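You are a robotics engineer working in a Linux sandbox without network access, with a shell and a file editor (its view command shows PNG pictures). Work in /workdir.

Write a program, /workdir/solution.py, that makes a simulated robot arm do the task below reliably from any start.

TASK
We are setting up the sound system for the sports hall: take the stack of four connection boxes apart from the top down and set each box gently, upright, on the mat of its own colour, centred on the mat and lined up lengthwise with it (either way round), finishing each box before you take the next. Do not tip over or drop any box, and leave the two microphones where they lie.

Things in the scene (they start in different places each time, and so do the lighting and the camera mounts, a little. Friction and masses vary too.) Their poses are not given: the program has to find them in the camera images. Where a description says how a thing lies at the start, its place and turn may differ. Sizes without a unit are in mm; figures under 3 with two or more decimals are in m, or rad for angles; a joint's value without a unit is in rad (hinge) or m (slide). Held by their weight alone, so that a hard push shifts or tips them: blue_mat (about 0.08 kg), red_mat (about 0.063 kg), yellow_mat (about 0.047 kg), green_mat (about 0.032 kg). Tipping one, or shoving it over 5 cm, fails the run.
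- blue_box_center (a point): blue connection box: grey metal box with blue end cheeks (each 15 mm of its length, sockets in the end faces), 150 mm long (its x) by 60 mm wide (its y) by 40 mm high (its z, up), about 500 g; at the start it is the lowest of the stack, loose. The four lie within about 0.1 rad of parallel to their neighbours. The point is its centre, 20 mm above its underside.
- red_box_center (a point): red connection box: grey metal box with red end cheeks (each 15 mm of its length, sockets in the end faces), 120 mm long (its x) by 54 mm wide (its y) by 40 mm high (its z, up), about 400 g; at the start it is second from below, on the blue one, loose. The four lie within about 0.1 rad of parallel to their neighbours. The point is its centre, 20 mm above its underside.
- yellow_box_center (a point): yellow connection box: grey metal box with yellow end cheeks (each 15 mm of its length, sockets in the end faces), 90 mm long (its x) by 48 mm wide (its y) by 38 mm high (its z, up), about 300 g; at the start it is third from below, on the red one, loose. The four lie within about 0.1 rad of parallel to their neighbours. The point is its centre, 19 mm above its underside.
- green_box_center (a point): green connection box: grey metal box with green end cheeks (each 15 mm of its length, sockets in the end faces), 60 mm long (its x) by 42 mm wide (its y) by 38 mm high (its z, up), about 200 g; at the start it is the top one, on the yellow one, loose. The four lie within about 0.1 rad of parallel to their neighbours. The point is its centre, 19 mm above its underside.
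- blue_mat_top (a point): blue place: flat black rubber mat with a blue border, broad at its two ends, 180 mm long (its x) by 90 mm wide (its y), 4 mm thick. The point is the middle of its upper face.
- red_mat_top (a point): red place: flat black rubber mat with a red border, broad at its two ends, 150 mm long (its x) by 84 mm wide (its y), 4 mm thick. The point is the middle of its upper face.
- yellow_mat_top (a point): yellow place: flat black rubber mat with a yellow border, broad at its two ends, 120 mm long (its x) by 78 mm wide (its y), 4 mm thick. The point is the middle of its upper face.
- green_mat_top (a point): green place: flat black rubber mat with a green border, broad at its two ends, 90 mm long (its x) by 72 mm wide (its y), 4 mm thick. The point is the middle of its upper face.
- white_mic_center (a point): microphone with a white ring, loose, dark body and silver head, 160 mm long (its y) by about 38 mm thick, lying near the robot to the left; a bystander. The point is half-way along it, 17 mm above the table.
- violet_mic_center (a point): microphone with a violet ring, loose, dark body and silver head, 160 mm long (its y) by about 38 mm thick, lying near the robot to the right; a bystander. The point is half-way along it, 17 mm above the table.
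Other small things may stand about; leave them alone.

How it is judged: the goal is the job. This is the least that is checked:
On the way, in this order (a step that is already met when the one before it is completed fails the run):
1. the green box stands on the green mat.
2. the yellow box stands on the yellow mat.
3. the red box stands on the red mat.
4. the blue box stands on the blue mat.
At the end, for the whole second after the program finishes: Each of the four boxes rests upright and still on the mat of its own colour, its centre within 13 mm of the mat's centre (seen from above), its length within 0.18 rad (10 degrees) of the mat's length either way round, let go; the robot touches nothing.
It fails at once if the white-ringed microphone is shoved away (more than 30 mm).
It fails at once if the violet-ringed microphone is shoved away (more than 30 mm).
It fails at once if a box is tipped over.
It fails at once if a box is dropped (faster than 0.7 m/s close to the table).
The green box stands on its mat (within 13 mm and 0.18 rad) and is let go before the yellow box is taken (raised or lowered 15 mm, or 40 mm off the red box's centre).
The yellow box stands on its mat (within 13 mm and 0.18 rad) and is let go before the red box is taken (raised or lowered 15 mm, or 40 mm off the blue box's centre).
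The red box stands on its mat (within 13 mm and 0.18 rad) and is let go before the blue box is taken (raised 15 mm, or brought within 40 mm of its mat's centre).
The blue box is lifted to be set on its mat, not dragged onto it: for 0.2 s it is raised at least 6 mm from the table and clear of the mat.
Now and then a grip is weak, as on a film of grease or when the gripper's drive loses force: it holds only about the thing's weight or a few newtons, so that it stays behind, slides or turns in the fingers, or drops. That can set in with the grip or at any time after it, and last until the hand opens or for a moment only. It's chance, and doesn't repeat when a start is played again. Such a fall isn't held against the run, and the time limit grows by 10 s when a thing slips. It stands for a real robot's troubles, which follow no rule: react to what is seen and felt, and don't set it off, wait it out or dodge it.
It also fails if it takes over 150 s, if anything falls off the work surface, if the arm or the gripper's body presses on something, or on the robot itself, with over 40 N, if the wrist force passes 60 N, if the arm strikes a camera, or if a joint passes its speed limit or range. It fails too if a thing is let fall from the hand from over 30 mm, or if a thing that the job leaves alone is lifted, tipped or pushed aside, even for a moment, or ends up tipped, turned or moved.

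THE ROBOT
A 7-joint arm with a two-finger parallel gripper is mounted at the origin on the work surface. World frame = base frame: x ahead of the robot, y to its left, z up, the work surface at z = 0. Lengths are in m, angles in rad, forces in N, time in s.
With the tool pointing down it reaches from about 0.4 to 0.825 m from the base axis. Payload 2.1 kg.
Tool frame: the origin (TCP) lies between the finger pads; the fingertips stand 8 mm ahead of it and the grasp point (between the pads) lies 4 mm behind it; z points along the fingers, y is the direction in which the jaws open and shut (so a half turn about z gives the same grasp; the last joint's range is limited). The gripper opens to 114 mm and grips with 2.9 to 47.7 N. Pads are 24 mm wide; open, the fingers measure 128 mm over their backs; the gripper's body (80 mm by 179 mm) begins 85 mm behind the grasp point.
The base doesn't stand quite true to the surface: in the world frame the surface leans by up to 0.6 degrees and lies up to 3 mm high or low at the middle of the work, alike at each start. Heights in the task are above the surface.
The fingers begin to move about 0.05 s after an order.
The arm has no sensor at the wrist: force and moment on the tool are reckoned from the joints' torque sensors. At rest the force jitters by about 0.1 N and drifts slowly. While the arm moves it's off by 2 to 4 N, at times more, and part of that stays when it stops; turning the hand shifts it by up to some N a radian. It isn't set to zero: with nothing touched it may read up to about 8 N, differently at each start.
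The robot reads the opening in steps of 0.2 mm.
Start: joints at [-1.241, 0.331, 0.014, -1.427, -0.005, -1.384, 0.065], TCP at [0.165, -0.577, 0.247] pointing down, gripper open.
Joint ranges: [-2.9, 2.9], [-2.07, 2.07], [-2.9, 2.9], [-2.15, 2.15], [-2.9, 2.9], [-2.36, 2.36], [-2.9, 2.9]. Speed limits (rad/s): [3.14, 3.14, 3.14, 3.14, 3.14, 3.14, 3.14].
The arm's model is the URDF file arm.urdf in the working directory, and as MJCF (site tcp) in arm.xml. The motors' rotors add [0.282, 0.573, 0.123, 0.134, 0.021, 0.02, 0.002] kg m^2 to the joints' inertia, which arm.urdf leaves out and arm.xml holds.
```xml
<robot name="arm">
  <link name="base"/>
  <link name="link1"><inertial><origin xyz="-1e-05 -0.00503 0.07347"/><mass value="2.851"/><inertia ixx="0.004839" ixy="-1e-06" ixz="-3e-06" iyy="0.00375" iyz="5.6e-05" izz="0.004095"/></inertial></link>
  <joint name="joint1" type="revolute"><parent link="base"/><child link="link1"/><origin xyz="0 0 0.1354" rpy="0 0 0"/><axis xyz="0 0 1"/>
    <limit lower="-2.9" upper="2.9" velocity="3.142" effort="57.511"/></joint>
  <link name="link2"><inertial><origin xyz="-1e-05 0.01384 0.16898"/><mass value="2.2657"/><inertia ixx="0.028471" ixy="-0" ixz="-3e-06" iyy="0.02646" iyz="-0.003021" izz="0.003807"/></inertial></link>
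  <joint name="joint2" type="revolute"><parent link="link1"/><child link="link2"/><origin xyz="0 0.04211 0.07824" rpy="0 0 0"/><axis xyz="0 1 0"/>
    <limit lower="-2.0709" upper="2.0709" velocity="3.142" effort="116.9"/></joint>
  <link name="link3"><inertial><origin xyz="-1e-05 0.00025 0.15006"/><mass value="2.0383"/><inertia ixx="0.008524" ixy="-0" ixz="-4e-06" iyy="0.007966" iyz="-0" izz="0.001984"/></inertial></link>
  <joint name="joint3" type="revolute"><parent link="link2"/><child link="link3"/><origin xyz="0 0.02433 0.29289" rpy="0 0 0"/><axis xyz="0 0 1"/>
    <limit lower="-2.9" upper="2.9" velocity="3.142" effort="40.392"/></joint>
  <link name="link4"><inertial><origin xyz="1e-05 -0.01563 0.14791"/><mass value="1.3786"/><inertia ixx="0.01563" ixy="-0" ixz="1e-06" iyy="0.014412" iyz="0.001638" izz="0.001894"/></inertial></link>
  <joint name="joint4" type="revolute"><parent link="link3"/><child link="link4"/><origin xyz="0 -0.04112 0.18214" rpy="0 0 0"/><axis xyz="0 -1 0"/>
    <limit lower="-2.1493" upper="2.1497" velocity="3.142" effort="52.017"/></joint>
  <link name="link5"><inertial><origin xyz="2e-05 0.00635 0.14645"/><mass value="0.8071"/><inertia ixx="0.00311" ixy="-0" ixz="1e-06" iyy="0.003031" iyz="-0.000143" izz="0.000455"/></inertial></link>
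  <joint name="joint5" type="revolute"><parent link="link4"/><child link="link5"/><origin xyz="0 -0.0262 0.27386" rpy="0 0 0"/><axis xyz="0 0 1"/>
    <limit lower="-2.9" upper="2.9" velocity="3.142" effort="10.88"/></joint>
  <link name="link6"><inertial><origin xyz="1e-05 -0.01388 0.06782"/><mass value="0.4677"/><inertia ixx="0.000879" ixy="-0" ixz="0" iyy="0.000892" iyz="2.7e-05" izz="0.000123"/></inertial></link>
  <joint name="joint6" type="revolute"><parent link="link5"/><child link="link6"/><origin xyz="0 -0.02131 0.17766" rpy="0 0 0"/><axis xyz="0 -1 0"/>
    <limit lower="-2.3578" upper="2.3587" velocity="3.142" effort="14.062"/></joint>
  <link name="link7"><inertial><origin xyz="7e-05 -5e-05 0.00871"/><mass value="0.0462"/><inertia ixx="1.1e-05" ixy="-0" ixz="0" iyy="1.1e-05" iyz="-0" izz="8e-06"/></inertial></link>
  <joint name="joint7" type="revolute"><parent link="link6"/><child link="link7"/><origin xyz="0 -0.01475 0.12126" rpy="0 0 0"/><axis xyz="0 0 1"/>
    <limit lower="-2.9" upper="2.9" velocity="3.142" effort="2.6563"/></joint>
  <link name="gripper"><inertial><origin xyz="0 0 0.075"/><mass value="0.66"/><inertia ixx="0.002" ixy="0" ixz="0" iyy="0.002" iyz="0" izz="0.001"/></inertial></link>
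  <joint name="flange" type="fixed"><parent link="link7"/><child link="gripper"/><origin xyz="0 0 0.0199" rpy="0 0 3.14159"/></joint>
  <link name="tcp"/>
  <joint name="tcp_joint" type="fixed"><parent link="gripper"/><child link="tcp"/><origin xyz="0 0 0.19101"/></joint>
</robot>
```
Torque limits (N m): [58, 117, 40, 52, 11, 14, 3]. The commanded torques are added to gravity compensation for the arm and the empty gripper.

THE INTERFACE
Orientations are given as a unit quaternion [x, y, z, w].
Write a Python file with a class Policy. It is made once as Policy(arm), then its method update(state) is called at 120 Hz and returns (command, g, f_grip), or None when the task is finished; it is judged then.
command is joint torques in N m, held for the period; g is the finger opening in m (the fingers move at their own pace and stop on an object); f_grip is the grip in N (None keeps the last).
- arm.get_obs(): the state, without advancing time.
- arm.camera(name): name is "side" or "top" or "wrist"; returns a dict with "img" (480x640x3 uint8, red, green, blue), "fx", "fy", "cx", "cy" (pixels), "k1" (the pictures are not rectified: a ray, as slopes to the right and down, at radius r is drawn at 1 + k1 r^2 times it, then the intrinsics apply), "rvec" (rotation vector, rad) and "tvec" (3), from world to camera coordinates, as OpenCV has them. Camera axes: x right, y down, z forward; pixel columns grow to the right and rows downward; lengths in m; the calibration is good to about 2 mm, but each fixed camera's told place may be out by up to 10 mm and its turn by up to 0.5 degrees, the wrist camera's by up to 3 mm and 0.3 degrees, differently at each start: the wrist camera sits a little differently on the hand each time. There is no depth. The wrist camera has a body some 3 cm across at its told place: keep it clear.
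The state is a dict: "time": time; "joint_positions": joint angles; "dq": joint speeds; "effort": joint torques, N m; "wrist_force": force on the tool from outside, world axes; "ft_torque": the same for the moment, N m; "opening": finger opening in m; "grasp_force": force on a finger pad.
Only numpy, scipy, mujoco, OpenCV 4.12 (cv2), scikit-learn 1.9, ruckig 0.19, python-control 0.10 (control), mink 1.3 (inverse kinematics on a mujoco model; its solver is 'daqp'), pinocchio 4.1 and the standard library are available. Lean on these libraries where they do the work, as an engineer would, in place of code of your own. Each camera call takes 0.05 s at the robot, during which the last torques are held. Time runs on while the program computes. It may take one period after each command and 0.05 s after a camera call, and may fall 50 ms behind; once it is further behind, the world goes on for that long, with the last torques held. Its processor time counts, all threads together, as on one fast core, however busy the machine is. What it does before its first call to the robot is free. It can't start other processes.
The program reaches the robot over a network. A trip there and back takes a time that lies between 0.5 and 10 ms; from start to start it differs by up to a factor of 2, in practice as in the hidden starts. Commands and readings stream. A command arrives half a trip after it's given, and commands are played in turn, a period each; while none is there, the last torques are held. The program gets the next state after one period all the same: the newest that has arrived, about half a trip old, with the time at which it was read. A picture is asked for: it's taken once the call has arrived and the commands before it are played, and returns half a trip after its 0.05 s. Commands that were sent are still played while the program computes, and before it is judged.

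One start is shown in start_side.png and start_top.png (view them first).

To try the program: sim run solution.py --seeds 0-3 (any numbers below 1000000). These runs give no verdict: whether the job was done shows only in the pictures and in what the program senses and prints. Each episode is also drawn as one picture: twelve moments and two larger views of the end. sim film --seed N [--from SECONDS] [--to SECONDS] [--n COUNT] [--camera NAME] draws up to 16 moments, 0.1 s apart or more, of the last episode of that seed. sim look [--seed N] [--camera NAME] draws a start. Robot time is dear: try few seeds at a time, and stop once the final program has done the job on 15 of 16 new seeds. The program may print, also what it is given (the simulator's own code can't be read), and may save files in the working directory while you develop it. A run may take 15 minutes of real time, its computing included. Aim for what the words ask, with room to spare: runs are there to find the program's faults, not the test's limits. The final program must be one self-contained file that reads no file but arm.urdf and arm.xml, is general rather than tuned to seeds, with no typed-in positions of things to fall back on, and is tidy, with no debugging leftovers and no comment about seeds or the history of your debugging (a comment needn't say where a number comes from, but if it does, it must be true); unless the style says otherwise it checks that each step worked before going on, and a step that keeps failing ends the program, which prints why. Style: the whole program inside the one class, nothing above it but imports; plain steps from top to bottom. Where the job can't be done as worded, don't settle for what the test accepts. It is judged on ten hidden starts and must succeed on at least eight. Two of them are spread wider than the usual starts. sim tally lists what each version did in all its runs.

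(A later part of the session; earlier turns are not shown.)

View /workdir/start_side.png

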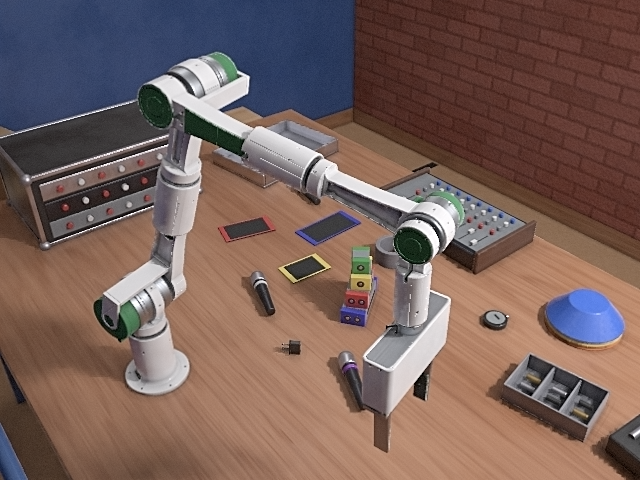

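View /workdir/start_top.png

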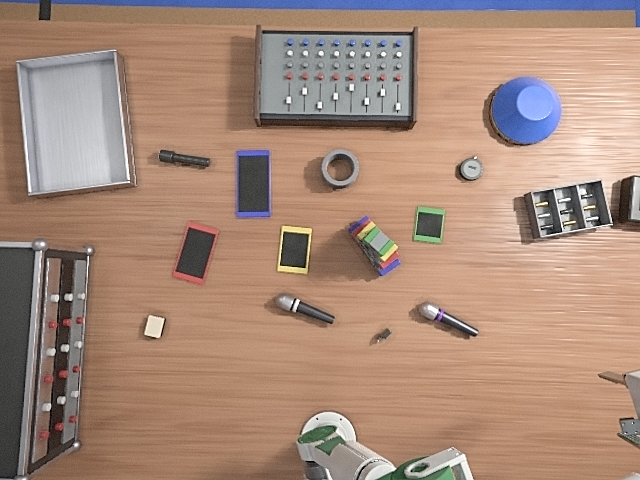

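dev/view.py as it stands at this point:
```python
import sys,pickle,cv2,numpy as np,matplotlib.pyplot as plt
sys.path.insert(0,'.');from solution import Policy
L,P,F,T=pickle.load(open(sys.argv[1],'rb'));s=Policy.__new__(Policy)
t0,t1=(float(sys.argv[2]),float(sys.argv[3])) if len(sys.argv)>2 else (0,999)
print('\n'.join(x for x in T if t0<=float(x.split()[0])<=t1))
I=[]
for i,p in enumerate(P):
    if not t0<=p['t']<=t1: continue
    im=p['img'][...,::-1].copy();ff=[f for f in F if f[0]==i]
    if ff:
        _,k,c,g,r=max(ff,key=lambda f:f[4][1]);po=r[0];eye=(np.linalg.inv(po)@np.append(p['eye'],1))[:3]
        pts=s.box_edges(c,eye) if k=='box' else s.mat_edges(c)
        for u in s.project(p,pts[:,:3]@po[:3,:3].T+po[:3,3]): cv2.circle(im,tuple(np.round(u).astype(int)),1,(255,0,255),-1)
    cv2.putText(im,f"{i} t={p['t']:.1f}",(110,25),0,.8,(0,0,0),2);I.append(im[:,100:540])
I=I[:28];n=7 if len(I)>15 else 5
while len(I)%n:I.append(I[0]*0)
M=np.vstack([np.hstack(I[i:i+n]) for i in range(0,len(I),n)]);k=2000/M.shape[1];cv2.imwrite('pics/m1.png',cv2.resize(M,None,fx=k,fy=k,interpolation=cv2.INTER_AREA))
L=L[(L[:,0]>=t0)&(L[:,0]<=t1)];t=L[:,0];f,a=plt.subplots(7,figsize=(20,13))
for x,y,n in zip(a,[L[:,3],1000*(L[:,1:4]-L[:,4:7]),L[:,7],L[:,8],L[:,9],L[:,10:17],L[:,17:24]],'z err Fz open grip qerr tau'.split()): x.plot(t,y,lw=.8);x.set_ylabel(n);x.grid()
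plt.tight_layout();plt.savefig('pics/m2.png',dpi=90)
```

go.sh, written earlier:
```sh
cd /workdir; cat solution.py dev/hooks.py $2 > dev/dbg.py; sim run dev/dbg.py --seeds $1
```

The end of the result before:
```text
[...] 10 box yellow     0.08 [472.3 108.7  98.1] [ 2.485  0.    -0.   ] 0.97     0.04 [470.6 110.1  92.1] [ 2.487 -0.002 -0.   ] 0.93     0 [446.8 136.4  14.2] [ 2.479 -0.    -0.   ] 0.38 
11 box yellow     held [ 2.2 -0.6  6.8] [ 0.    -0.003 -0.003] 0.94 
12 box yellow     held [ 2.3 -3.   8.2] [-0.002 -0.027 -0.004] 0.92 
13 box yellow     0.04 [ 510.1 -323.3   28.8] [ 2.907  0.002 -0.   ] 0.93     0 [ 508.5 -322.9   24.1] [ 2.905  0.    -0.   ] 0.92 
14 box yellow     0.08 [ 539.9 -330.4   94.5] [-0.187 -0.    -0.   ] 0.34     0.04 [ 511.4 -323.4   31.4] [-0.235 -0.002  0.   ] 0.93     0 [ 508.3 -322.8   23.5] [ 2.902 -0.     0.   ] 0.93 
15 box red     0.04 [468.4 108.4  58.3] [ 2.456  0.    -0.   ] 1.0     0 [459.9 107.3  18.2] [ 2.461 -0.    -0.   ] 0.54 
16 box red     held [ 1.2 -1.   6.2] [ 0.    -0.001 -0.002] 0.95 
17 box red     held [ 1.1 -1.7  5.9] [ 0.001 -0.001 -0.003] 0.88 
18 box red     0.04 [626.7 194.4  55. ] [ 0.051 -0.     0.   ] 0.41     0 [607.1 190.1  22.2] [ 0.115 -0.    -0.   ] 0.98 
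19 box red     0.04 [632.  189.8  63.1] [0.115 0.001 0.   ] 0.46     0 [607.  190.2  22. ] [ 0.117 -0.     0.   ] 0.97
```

```bash
cd /workdir; cat dev/edh.py - > dev/ed4.py <<'E'
R("        height = 0.019\n","        height = self.SIZE[colour][2] / 2\n")
open('solution.py','w').write(s)
E
python3 dev/ed4.py; sh dev/go.sh 1-6
```

```text
seed 1: ran (66.24 s, 0.11 s of it while the program computed)
  peaks (forces smoothed over 0.04 s; joint_speed as a share of its limit): {'wrist_N': 6.03, 'joint_speed': 0.63}
  printed:
    20.72 onmat green True [-3.2  0.6 17.6] [-0.012 -0.    -0.   ]
    The yellow box slipped as it was lifted.
    28.68 onmat yellow False [-132.4  297.5   90.4] [ 2.04  -0.001 -0.   ]
    The yellow box is not on its mat yet: taking it again.
    36.88 onmat yellow True [-4.2 -0.7 16.4] [-0.015 -0.001 -0.   ]
    47.41 onmat red True [-5.9  0.1 18. ] [ 0.005 -0.001 -0.   ]
    The blue box slipped as it was lifted.
    55.08 onmat blue False [ -6.3 763.7  10.7] [ 1.684 -0.001 -0.   ]
    The blue box is not on its mat yet: taking it again.
    64.94 onmat blue True [-0.2  0.2 19.7] [ 0.001 -0.001 -0.   ]
    Done: all four boxes stand on their mats.
    dev/run_54702.pkl
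seed 2: ran (59.38 s, 0.14 s of it while the program computed)
  peaks (forces smoothed over 0.04 s; joint_speed as a share of its limit): {'wrist_N': 6.5, 'joint_speed': 0.31}
  printed:
    21.71 onmat green True [ 0.5 -0.9 17.5] [-0.002  0.     0.   ]
    33.41 onmat yellow True [ 0.  -1.4 15.2] [3.141 0.    0.   ]
    46.02 onmat red True [-0.2 -0.2 17.9] [-3.141  0.001  0.   ]
    57.98 onmat blue True [ 0.1 -0.5 19.2] [-3.138  0.002  0.   ]
    Done: all four boxes stand on their mats.
    dev/run_1038.pkl
seed 3: ran (55.65 s, 0.06 s of it while the program computed)
  peaks (forces smoothed over 0.04 s; joint_speed as a share of its limit): {'wrist_N': 7.63, 'joint_speed': 0.36}
  printed:
    22.20 onmat green True [ 0.7  0.6 18.1] [ 0.002  0.    -0.   ]
    33.42 onmat yellow True [-3.5  1.  13.8] [ 0.013 -0.    -0.   ]
    43.53 onmat red True [-0.7  0.1 18. ] [-3.136  0.001  0.   ]
    54.35 onmat blue True [-0.4 -0.4 18.1] [ 0.004 -0.002 -0.   ]
    Done: all four boxes stand on their mats.
    dev/run_38943.pkl
seed 4: ran (54.5 s, 0.21 s of it while the program computed)
  peaks (forces smoothed over 0.04 s; joint_speed as a share of its limit): {'wrist_N': 5.89, 'joint_speed': 0.54}
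  printed:
    20.55 onmat green True [ 1.5  0.2 17.9] [ 0.003  0.    -0.   ]
    31.30 onmat yellow True [-3.3 -0.  15.2] [ 0.009 -0.001 -0.   ]
    42.37 onmat red True [ 0.4 -0.3 19.3] [-3.135  0.001  0.   ]
    53.20 onmat blue True [-1.7 -1.  18.5] [-3.137  0.002  0.   ]
    Done: all four boxes stand on their mats.
    dev/run_78044.pkl
seed 5: ran (54.63 s, 0.05 s of it while the program computed)
  peaks (forces smoothed over 0.04 s; joint_speed as a share of its limit): {'wrist_N': 6.45, 'joint_speed': 0.6}
  printed:
    20.21 onmat green True [ 1.4  0.1 18.3] [-0.004  0.    -0.   ]
    31.46 onmat yellow True [-1.2 -0.6 13.9] [-3.134  0.    -0.   ]
    42.61 onmat red True [-6.  -0.6 17.3] [-3.14   0.001  0.   ]
    53.33 onmat blue True [ 0.  -0.1 18.8] [-3.141  0.002  0.   ]
    Done: all four boxes stand on their mats.
    dev/run_80091.pkl
seed 6: ran (55.98 s, 0.1 s of it while the program computed)
  peaks (forces smoothed over 0.04 s; joint_speed as a share of its limit): {'wrist_N': 5.41, 'joint_speed': 0.58}
  printed:
    21.67 onmat green True [ 1.6  0.5 20. ] [-0.006  0.    -0.   ]
    33.35 onmat yellow True [-1.   0.  14.2] [ 0.001 -0.    -0.   ]
    44.55 onmat red True [-0.8 -0.6 19.1] [-3.13  0.    0.  ]
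    54.67 onmat blue True [-1.2  0.6 19.3] [-3.139  0.001 -0.   ]
    Done: all four boxes stand on their mats.
    dev/run_4689.pkl
seed 1 drawn, picture: /workdir/pics/film_14_1.png
seed 2 drawn, picture: /workdir/pics/film_14_2.png
seed 3 drawn, picture: /workdir/pics/film_14_3.png
seed 4 drawn, picture: /workdir/pics/film_14_4.png
seed 5 drawn, picture: /workdir/pics/film_14_5.png
seed 6 drawn, picture: /workdir/pics/film_14_6.png
6 run
```

```bash
cd /workdir; python3 dev/view.py dev/run_80091.pkl 31 44; python3 dev/view.py dev/run_54702.pkl 11 70
```

View /workdir/pics/m1.png

View /workdir/pics/m2.png

```text
31.46  fit 12 box yellow [ 482.5 -345.9   21.8] [3.054 0.    0.   ] -> [ 481.2 -346.3   22. ] [ 3.014  0.    -0.   ] 0.93
31.46 onmat yellow True [-1.2 -0.6 13.9] [-3.134  0.    -0.   ]
34.16  fit 13 box red [628.5 214.7  58.8] [2.269 0.    0.   ] -> [627.5 214.4  57. ] [ 2.247  0.001 -0.   ] 0.92
35.63 lower False err [0.2 0.2 0.6] dF 1.3
36.72  fit 14 box red [626.7 213.8  72.8] [-0.894  0.    -0.003] -> [626.5 213.4  73. ] [-0.896 -0.002 -0.003] 0.77
36.72 inhand True [ 0.  -1.1 -0.3] [ 0.001 -0.002 -0.002] 0.053805 39.99939501285553
39.30  fit 15 box red [ 541.2 -203.2   51.1] [-0.23  -0.003 -0.001] -> [ 545.  -202.1   58.1] [-0.227 -0.076 -0.002] 0.67
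39.32  fit 15 box red [ 541.2 -203.3   36.2] [-0.23  -0.003 -0.001] -> [ 548.4 -203.6   52.3] [-0.217 -0.213 -0.004] 0.59
39.33  fit 15 box red [ 541.1 -203.2   51.1] [-0.23   0.297 -0.001] -> [ 544.9 -202.1   57.9] [-0.227 -0.073 -0.001] 0.67
39.35  fit 15 box red [ 541.1 -203.3   51.1] [-0.23  -0.303 -0.001] -> [ 541.3 -203.1   48.5] [-0.191 -0.292 -0.013] 0.38
39.35 inhand True [3.6 1.  6.8] [ 0.004 -0.075 -0.003] 0.053805 39.99975621700287
40.43 lower True err [-0.1  1.1 18.1] dF 7.0
42.61  fit 16 box red [ 535.1 -199.6   21.6] [2.88 0.   0.  ] -> [ 535.1 -201.9   22.8] [2.912 0.001 0.   ] 0.99
42.61 onmat red True [-6.  -0.6 17.3] [-3.14   0.001  0.   ]
11.60  fit 5 box green [440.  391.  136.6] [2.094 0.    0.   ] -> [440.1 389.  131.8] [ 2.108 -0.     0.   ] 0.9
13.07 lower False err [0.1 0.2 0.6] dF 0.4
14.11  fit 6 box green [439.4 388.8 147.9] [2.109 0.001 0.002] -> [438.2 386.7 147.2] [2.106 0.013 0.002] 0.93
14.11 inhand True [-0.7  2.5 -1.2] [-0.003  0.012  0.001] 0.041778 39.993170499801636
16.89  fit 7 box green [ 481.7 -130.6   48.5] [-0.03   0.011  0.003] -> [ 483.7 -130.9   50.7] [-0.017 -0.039  0.002] 0.83
16.89 inhand True [1.4 2.3 1.1] [ 0.01  -0.038  0.001] 0.041778 39.9935245513916
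18.38 lower True err [-0.2  0.4 11.2] dF 7.5
20.72  fit 8 box green [ 479.3 -133.1   19.6] [0. 0. 0.] -> [ 479.1 -132.4   21.7] [-0.038 -0.    -0.   ] 0.92
20.72 onmat green True [-3.2  0.6 17.6] [-0.012 -0.    -0.   ]
23.55  fit 9 box yellow [437.1 389.   98.6] [2.007 0.    0.   ] -> [438.1 388.6  96.9] [ 2.053 -0.    -0.   ] 0.9
25.01 lower False err [0.1 0.3 0.5] dF 0.1
26.07  fit 10 box yellow [437.8 387.9 113.1] [2.054 0.001 0.002] -> [437.7 383.7 113.7] [2.048 0.41  0.   ] 0.59
26.09  fit 10 box yellow [437.8 387.9  98.1] [2.054 0.001 0.002] -> [436.2 387.3  96.2] [2.053 0.002 0.001] 0.93
26.09 inhand True [ -0.    2.3 -17.5] [0.    0.001 0.002] 0.047686 29.990023970603943
26.73 lower True err [ 0.3 -0.3  8.3] dF 5.5
28.68  fit 11 box yellow [436.2 387.3  98.6] [2.007 0.    0.   ] -> [436.4 387.2  96.3] [ 2.06  -0.001 -0.   ] 0.92
28.68 onmat yellow False [-132.4  297.5   90.4] [ 2.04  -0.001 -0.   ]
30.13 lower False err [-0.2  0.5  0.5] dF 1.0
31.21  fit 12 box yellow [436.3 386.7 112.2] [2.066 0.001 0.001] -> [435.2 385.5 110.7] [2.064 0.013 0.001] 0.92
31.21 inhand True [-1.   2.1 -2.1] [0.001 0.014 0.002] 0.047897 39.99285399913788
33.42  fit 13 box yellow [573.6  95.   50.3] [0.02  0.014 0.005] -> [576.   95.5  55. ] [ 0.028 -0.037  0.004] 0.93
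33.42 inhand True [1.3 2.5 2.6] [ 0.009 -0.037  0.001] 0.047897 39.99287724494934
34.76 lower True err [-0.3 -0.5 13.8] dF 6.9
36.88  fit 14 box yellow [568.7  92.5  19.6] [0. 0. 0.] -> [570.5  91.7  22.3] [ 0.005 -0.001 -0.   ] 0.95
36.88 onmat yellow True [-4.2 -0.7 16.4] [-0.015 -0.001 -0.   ]
39.12  fit 15 box red [438.1 388.6  59.6] [1.92 0.   0.  ] -> [436.5 387.1  57.1] [ 1.955 -0.001 -0.   ] 0.89
40.59 lower False err [-0.1  0.4  0.5] dF 0.5
41.72  fit 16 box red [436.2 386.7  73.6] [1.953 0.001 0.001] -> [434.2 386.1  73.4] [1.953 0.003 0.001] 0.9
41.72 inhand True [-0.3  2.4 -0.7] [-0.001  0.003  0.   ] 0.053805 39.9881511926651
44.27  fit 17 box red [549.7 233.   49.1] [-0.044  0.004  0.001] -> [553.3 231.9  56.1] [-0.05  -0.069  0.001] 0.88
44.27 inhand True [3.2 1.6 6.3] [-0.007 -0.07   0.001] 0.053805 39.988022446632385
45.14 lower True err [ 0.5 -0.2 20.5] dF 7.2
47.41  fit 18 box red [543.9 230.3  20.3] [0. 0. 0.] -> [544.  230.7  21.5] [-0.039 -0.001 -0.   ] 0.99
47.41 onmat red True [-5.9  0.1 18. ] [ 0.005 -0.001 -0.   ]
49.50  fit 19 box blue [439.5 390.1  19.6] [1.92 0.   0.  ] -> [438.9 387.5  16.2] [ 1.91  -0.001 -0.   ] 0.79
50.98 lower False err [0.  0.1 0.5] dF -0.2
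52.05  fit 20 box blue [438.9 387.3  33.5] [1.91  0.001 0.001] -> [438.4 385.1  24.5] [1.917 0.152 0.002] 0.71
52.07  fit 20 box blue [438.9 387.2  18.5] [1.91  0.001 0.001] -> [436.6 389.2  20.9] [ 1.905 -0.052  0.002] 0.84
52.07 inhand True [  2.4   2.3 -13.1] [-0.005 -0.052  0.002] 0.059924000000000005 11.190416067838669
53.05 lower False err [0.7 0.2 0.4] dF 2.2
55.08  fit 21 box blue [436.6 389.2  19.6] [1.92 0.   0.  ] -> [436.4 386.8  16.2] [ 1.909 -0.001 -0.   ] 0.8
55.08 onmat blue False [ -6.3 763.7  10.7] [ 1.684 -0.001 -0.   ]
56.57 lower False err [0.  0.1 0.5] dF -1.0
57.65  fit 22 box blue [435.7 385.9  32.7] [1.909 0.002 0.003] -> [433.8 386.9  35.6] [ 1.905 -0.032  0.003] 0.64
57.67  fit 22 box blue [435.8 385.9  17.6] [1.908 0.002 0.003] -> [432.8 389.2  32.1] [ 1.902 -0.123  0.003] 0.52
57.68  fit 22 box blue [435.7 386.1  32.6] [1.909 0.302 0.003] -> [434.4 384.5  33.5] [1.909 0.05  0.002] 0.73
57.75  fit 22 box blue [435.8 386.1  32.6] [ 1.908 -0.298  0.003] -> [432.8 389.3  32.4] [ 1.902 -0.125  0.004] 0.52
57.75 inhand True [1.5 2.6 2.4] [-0.003 -0.033  0.003] 0.059924000000000005 39.99306499958038
61.29  fit 23 box blue [ 613.5 -353.2   51.2] [ 0.221 -0.034  0.005] -> [ 611.9 -354.    48.3] [0.229 0.01  0.004] 0.71
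61.31  fit 23 box blue [ 614.1 -353.    36.2] [ 0.221 -0.034  0.005] -> [ 616.4 -352.9   46.5] [ 0.211 -0.147  0.007] 0.6
61.33  fit 23 box blue [ 613.8 -353.2   51.3] [0.223 0.265 0.005] -> [ 614.1 -354.4   52.7] [ 0.221 -0.043  0.004] 0.68
61.40  fit 23 box blue [ 613.8 -353.3   51.3] [ 0.22  -0.335  0.005] -> [ 598.3 -357.5   49.4] [ 0.224 -0.31   0.003] 0.44
61.40 inhand True [-0.4  2.2 -0.4] [0.004 0.01  0.002] 0.059924000000000005 39.99300956726074
62.94 lower True err [-0.1 -0.1 10.7] dF 7.2
64.94  fit 24 box blue [ 612.7 -356.3   21.4] [0.262 0.    0.   ] -> [ 612.4 -356.2   25.2] [ 0.225 -0.001 -0.   ] 0.97
64.94 onmat blue True [-0.2  0.2 19.7] [ 0.001 -0.001 -0.   ]
```

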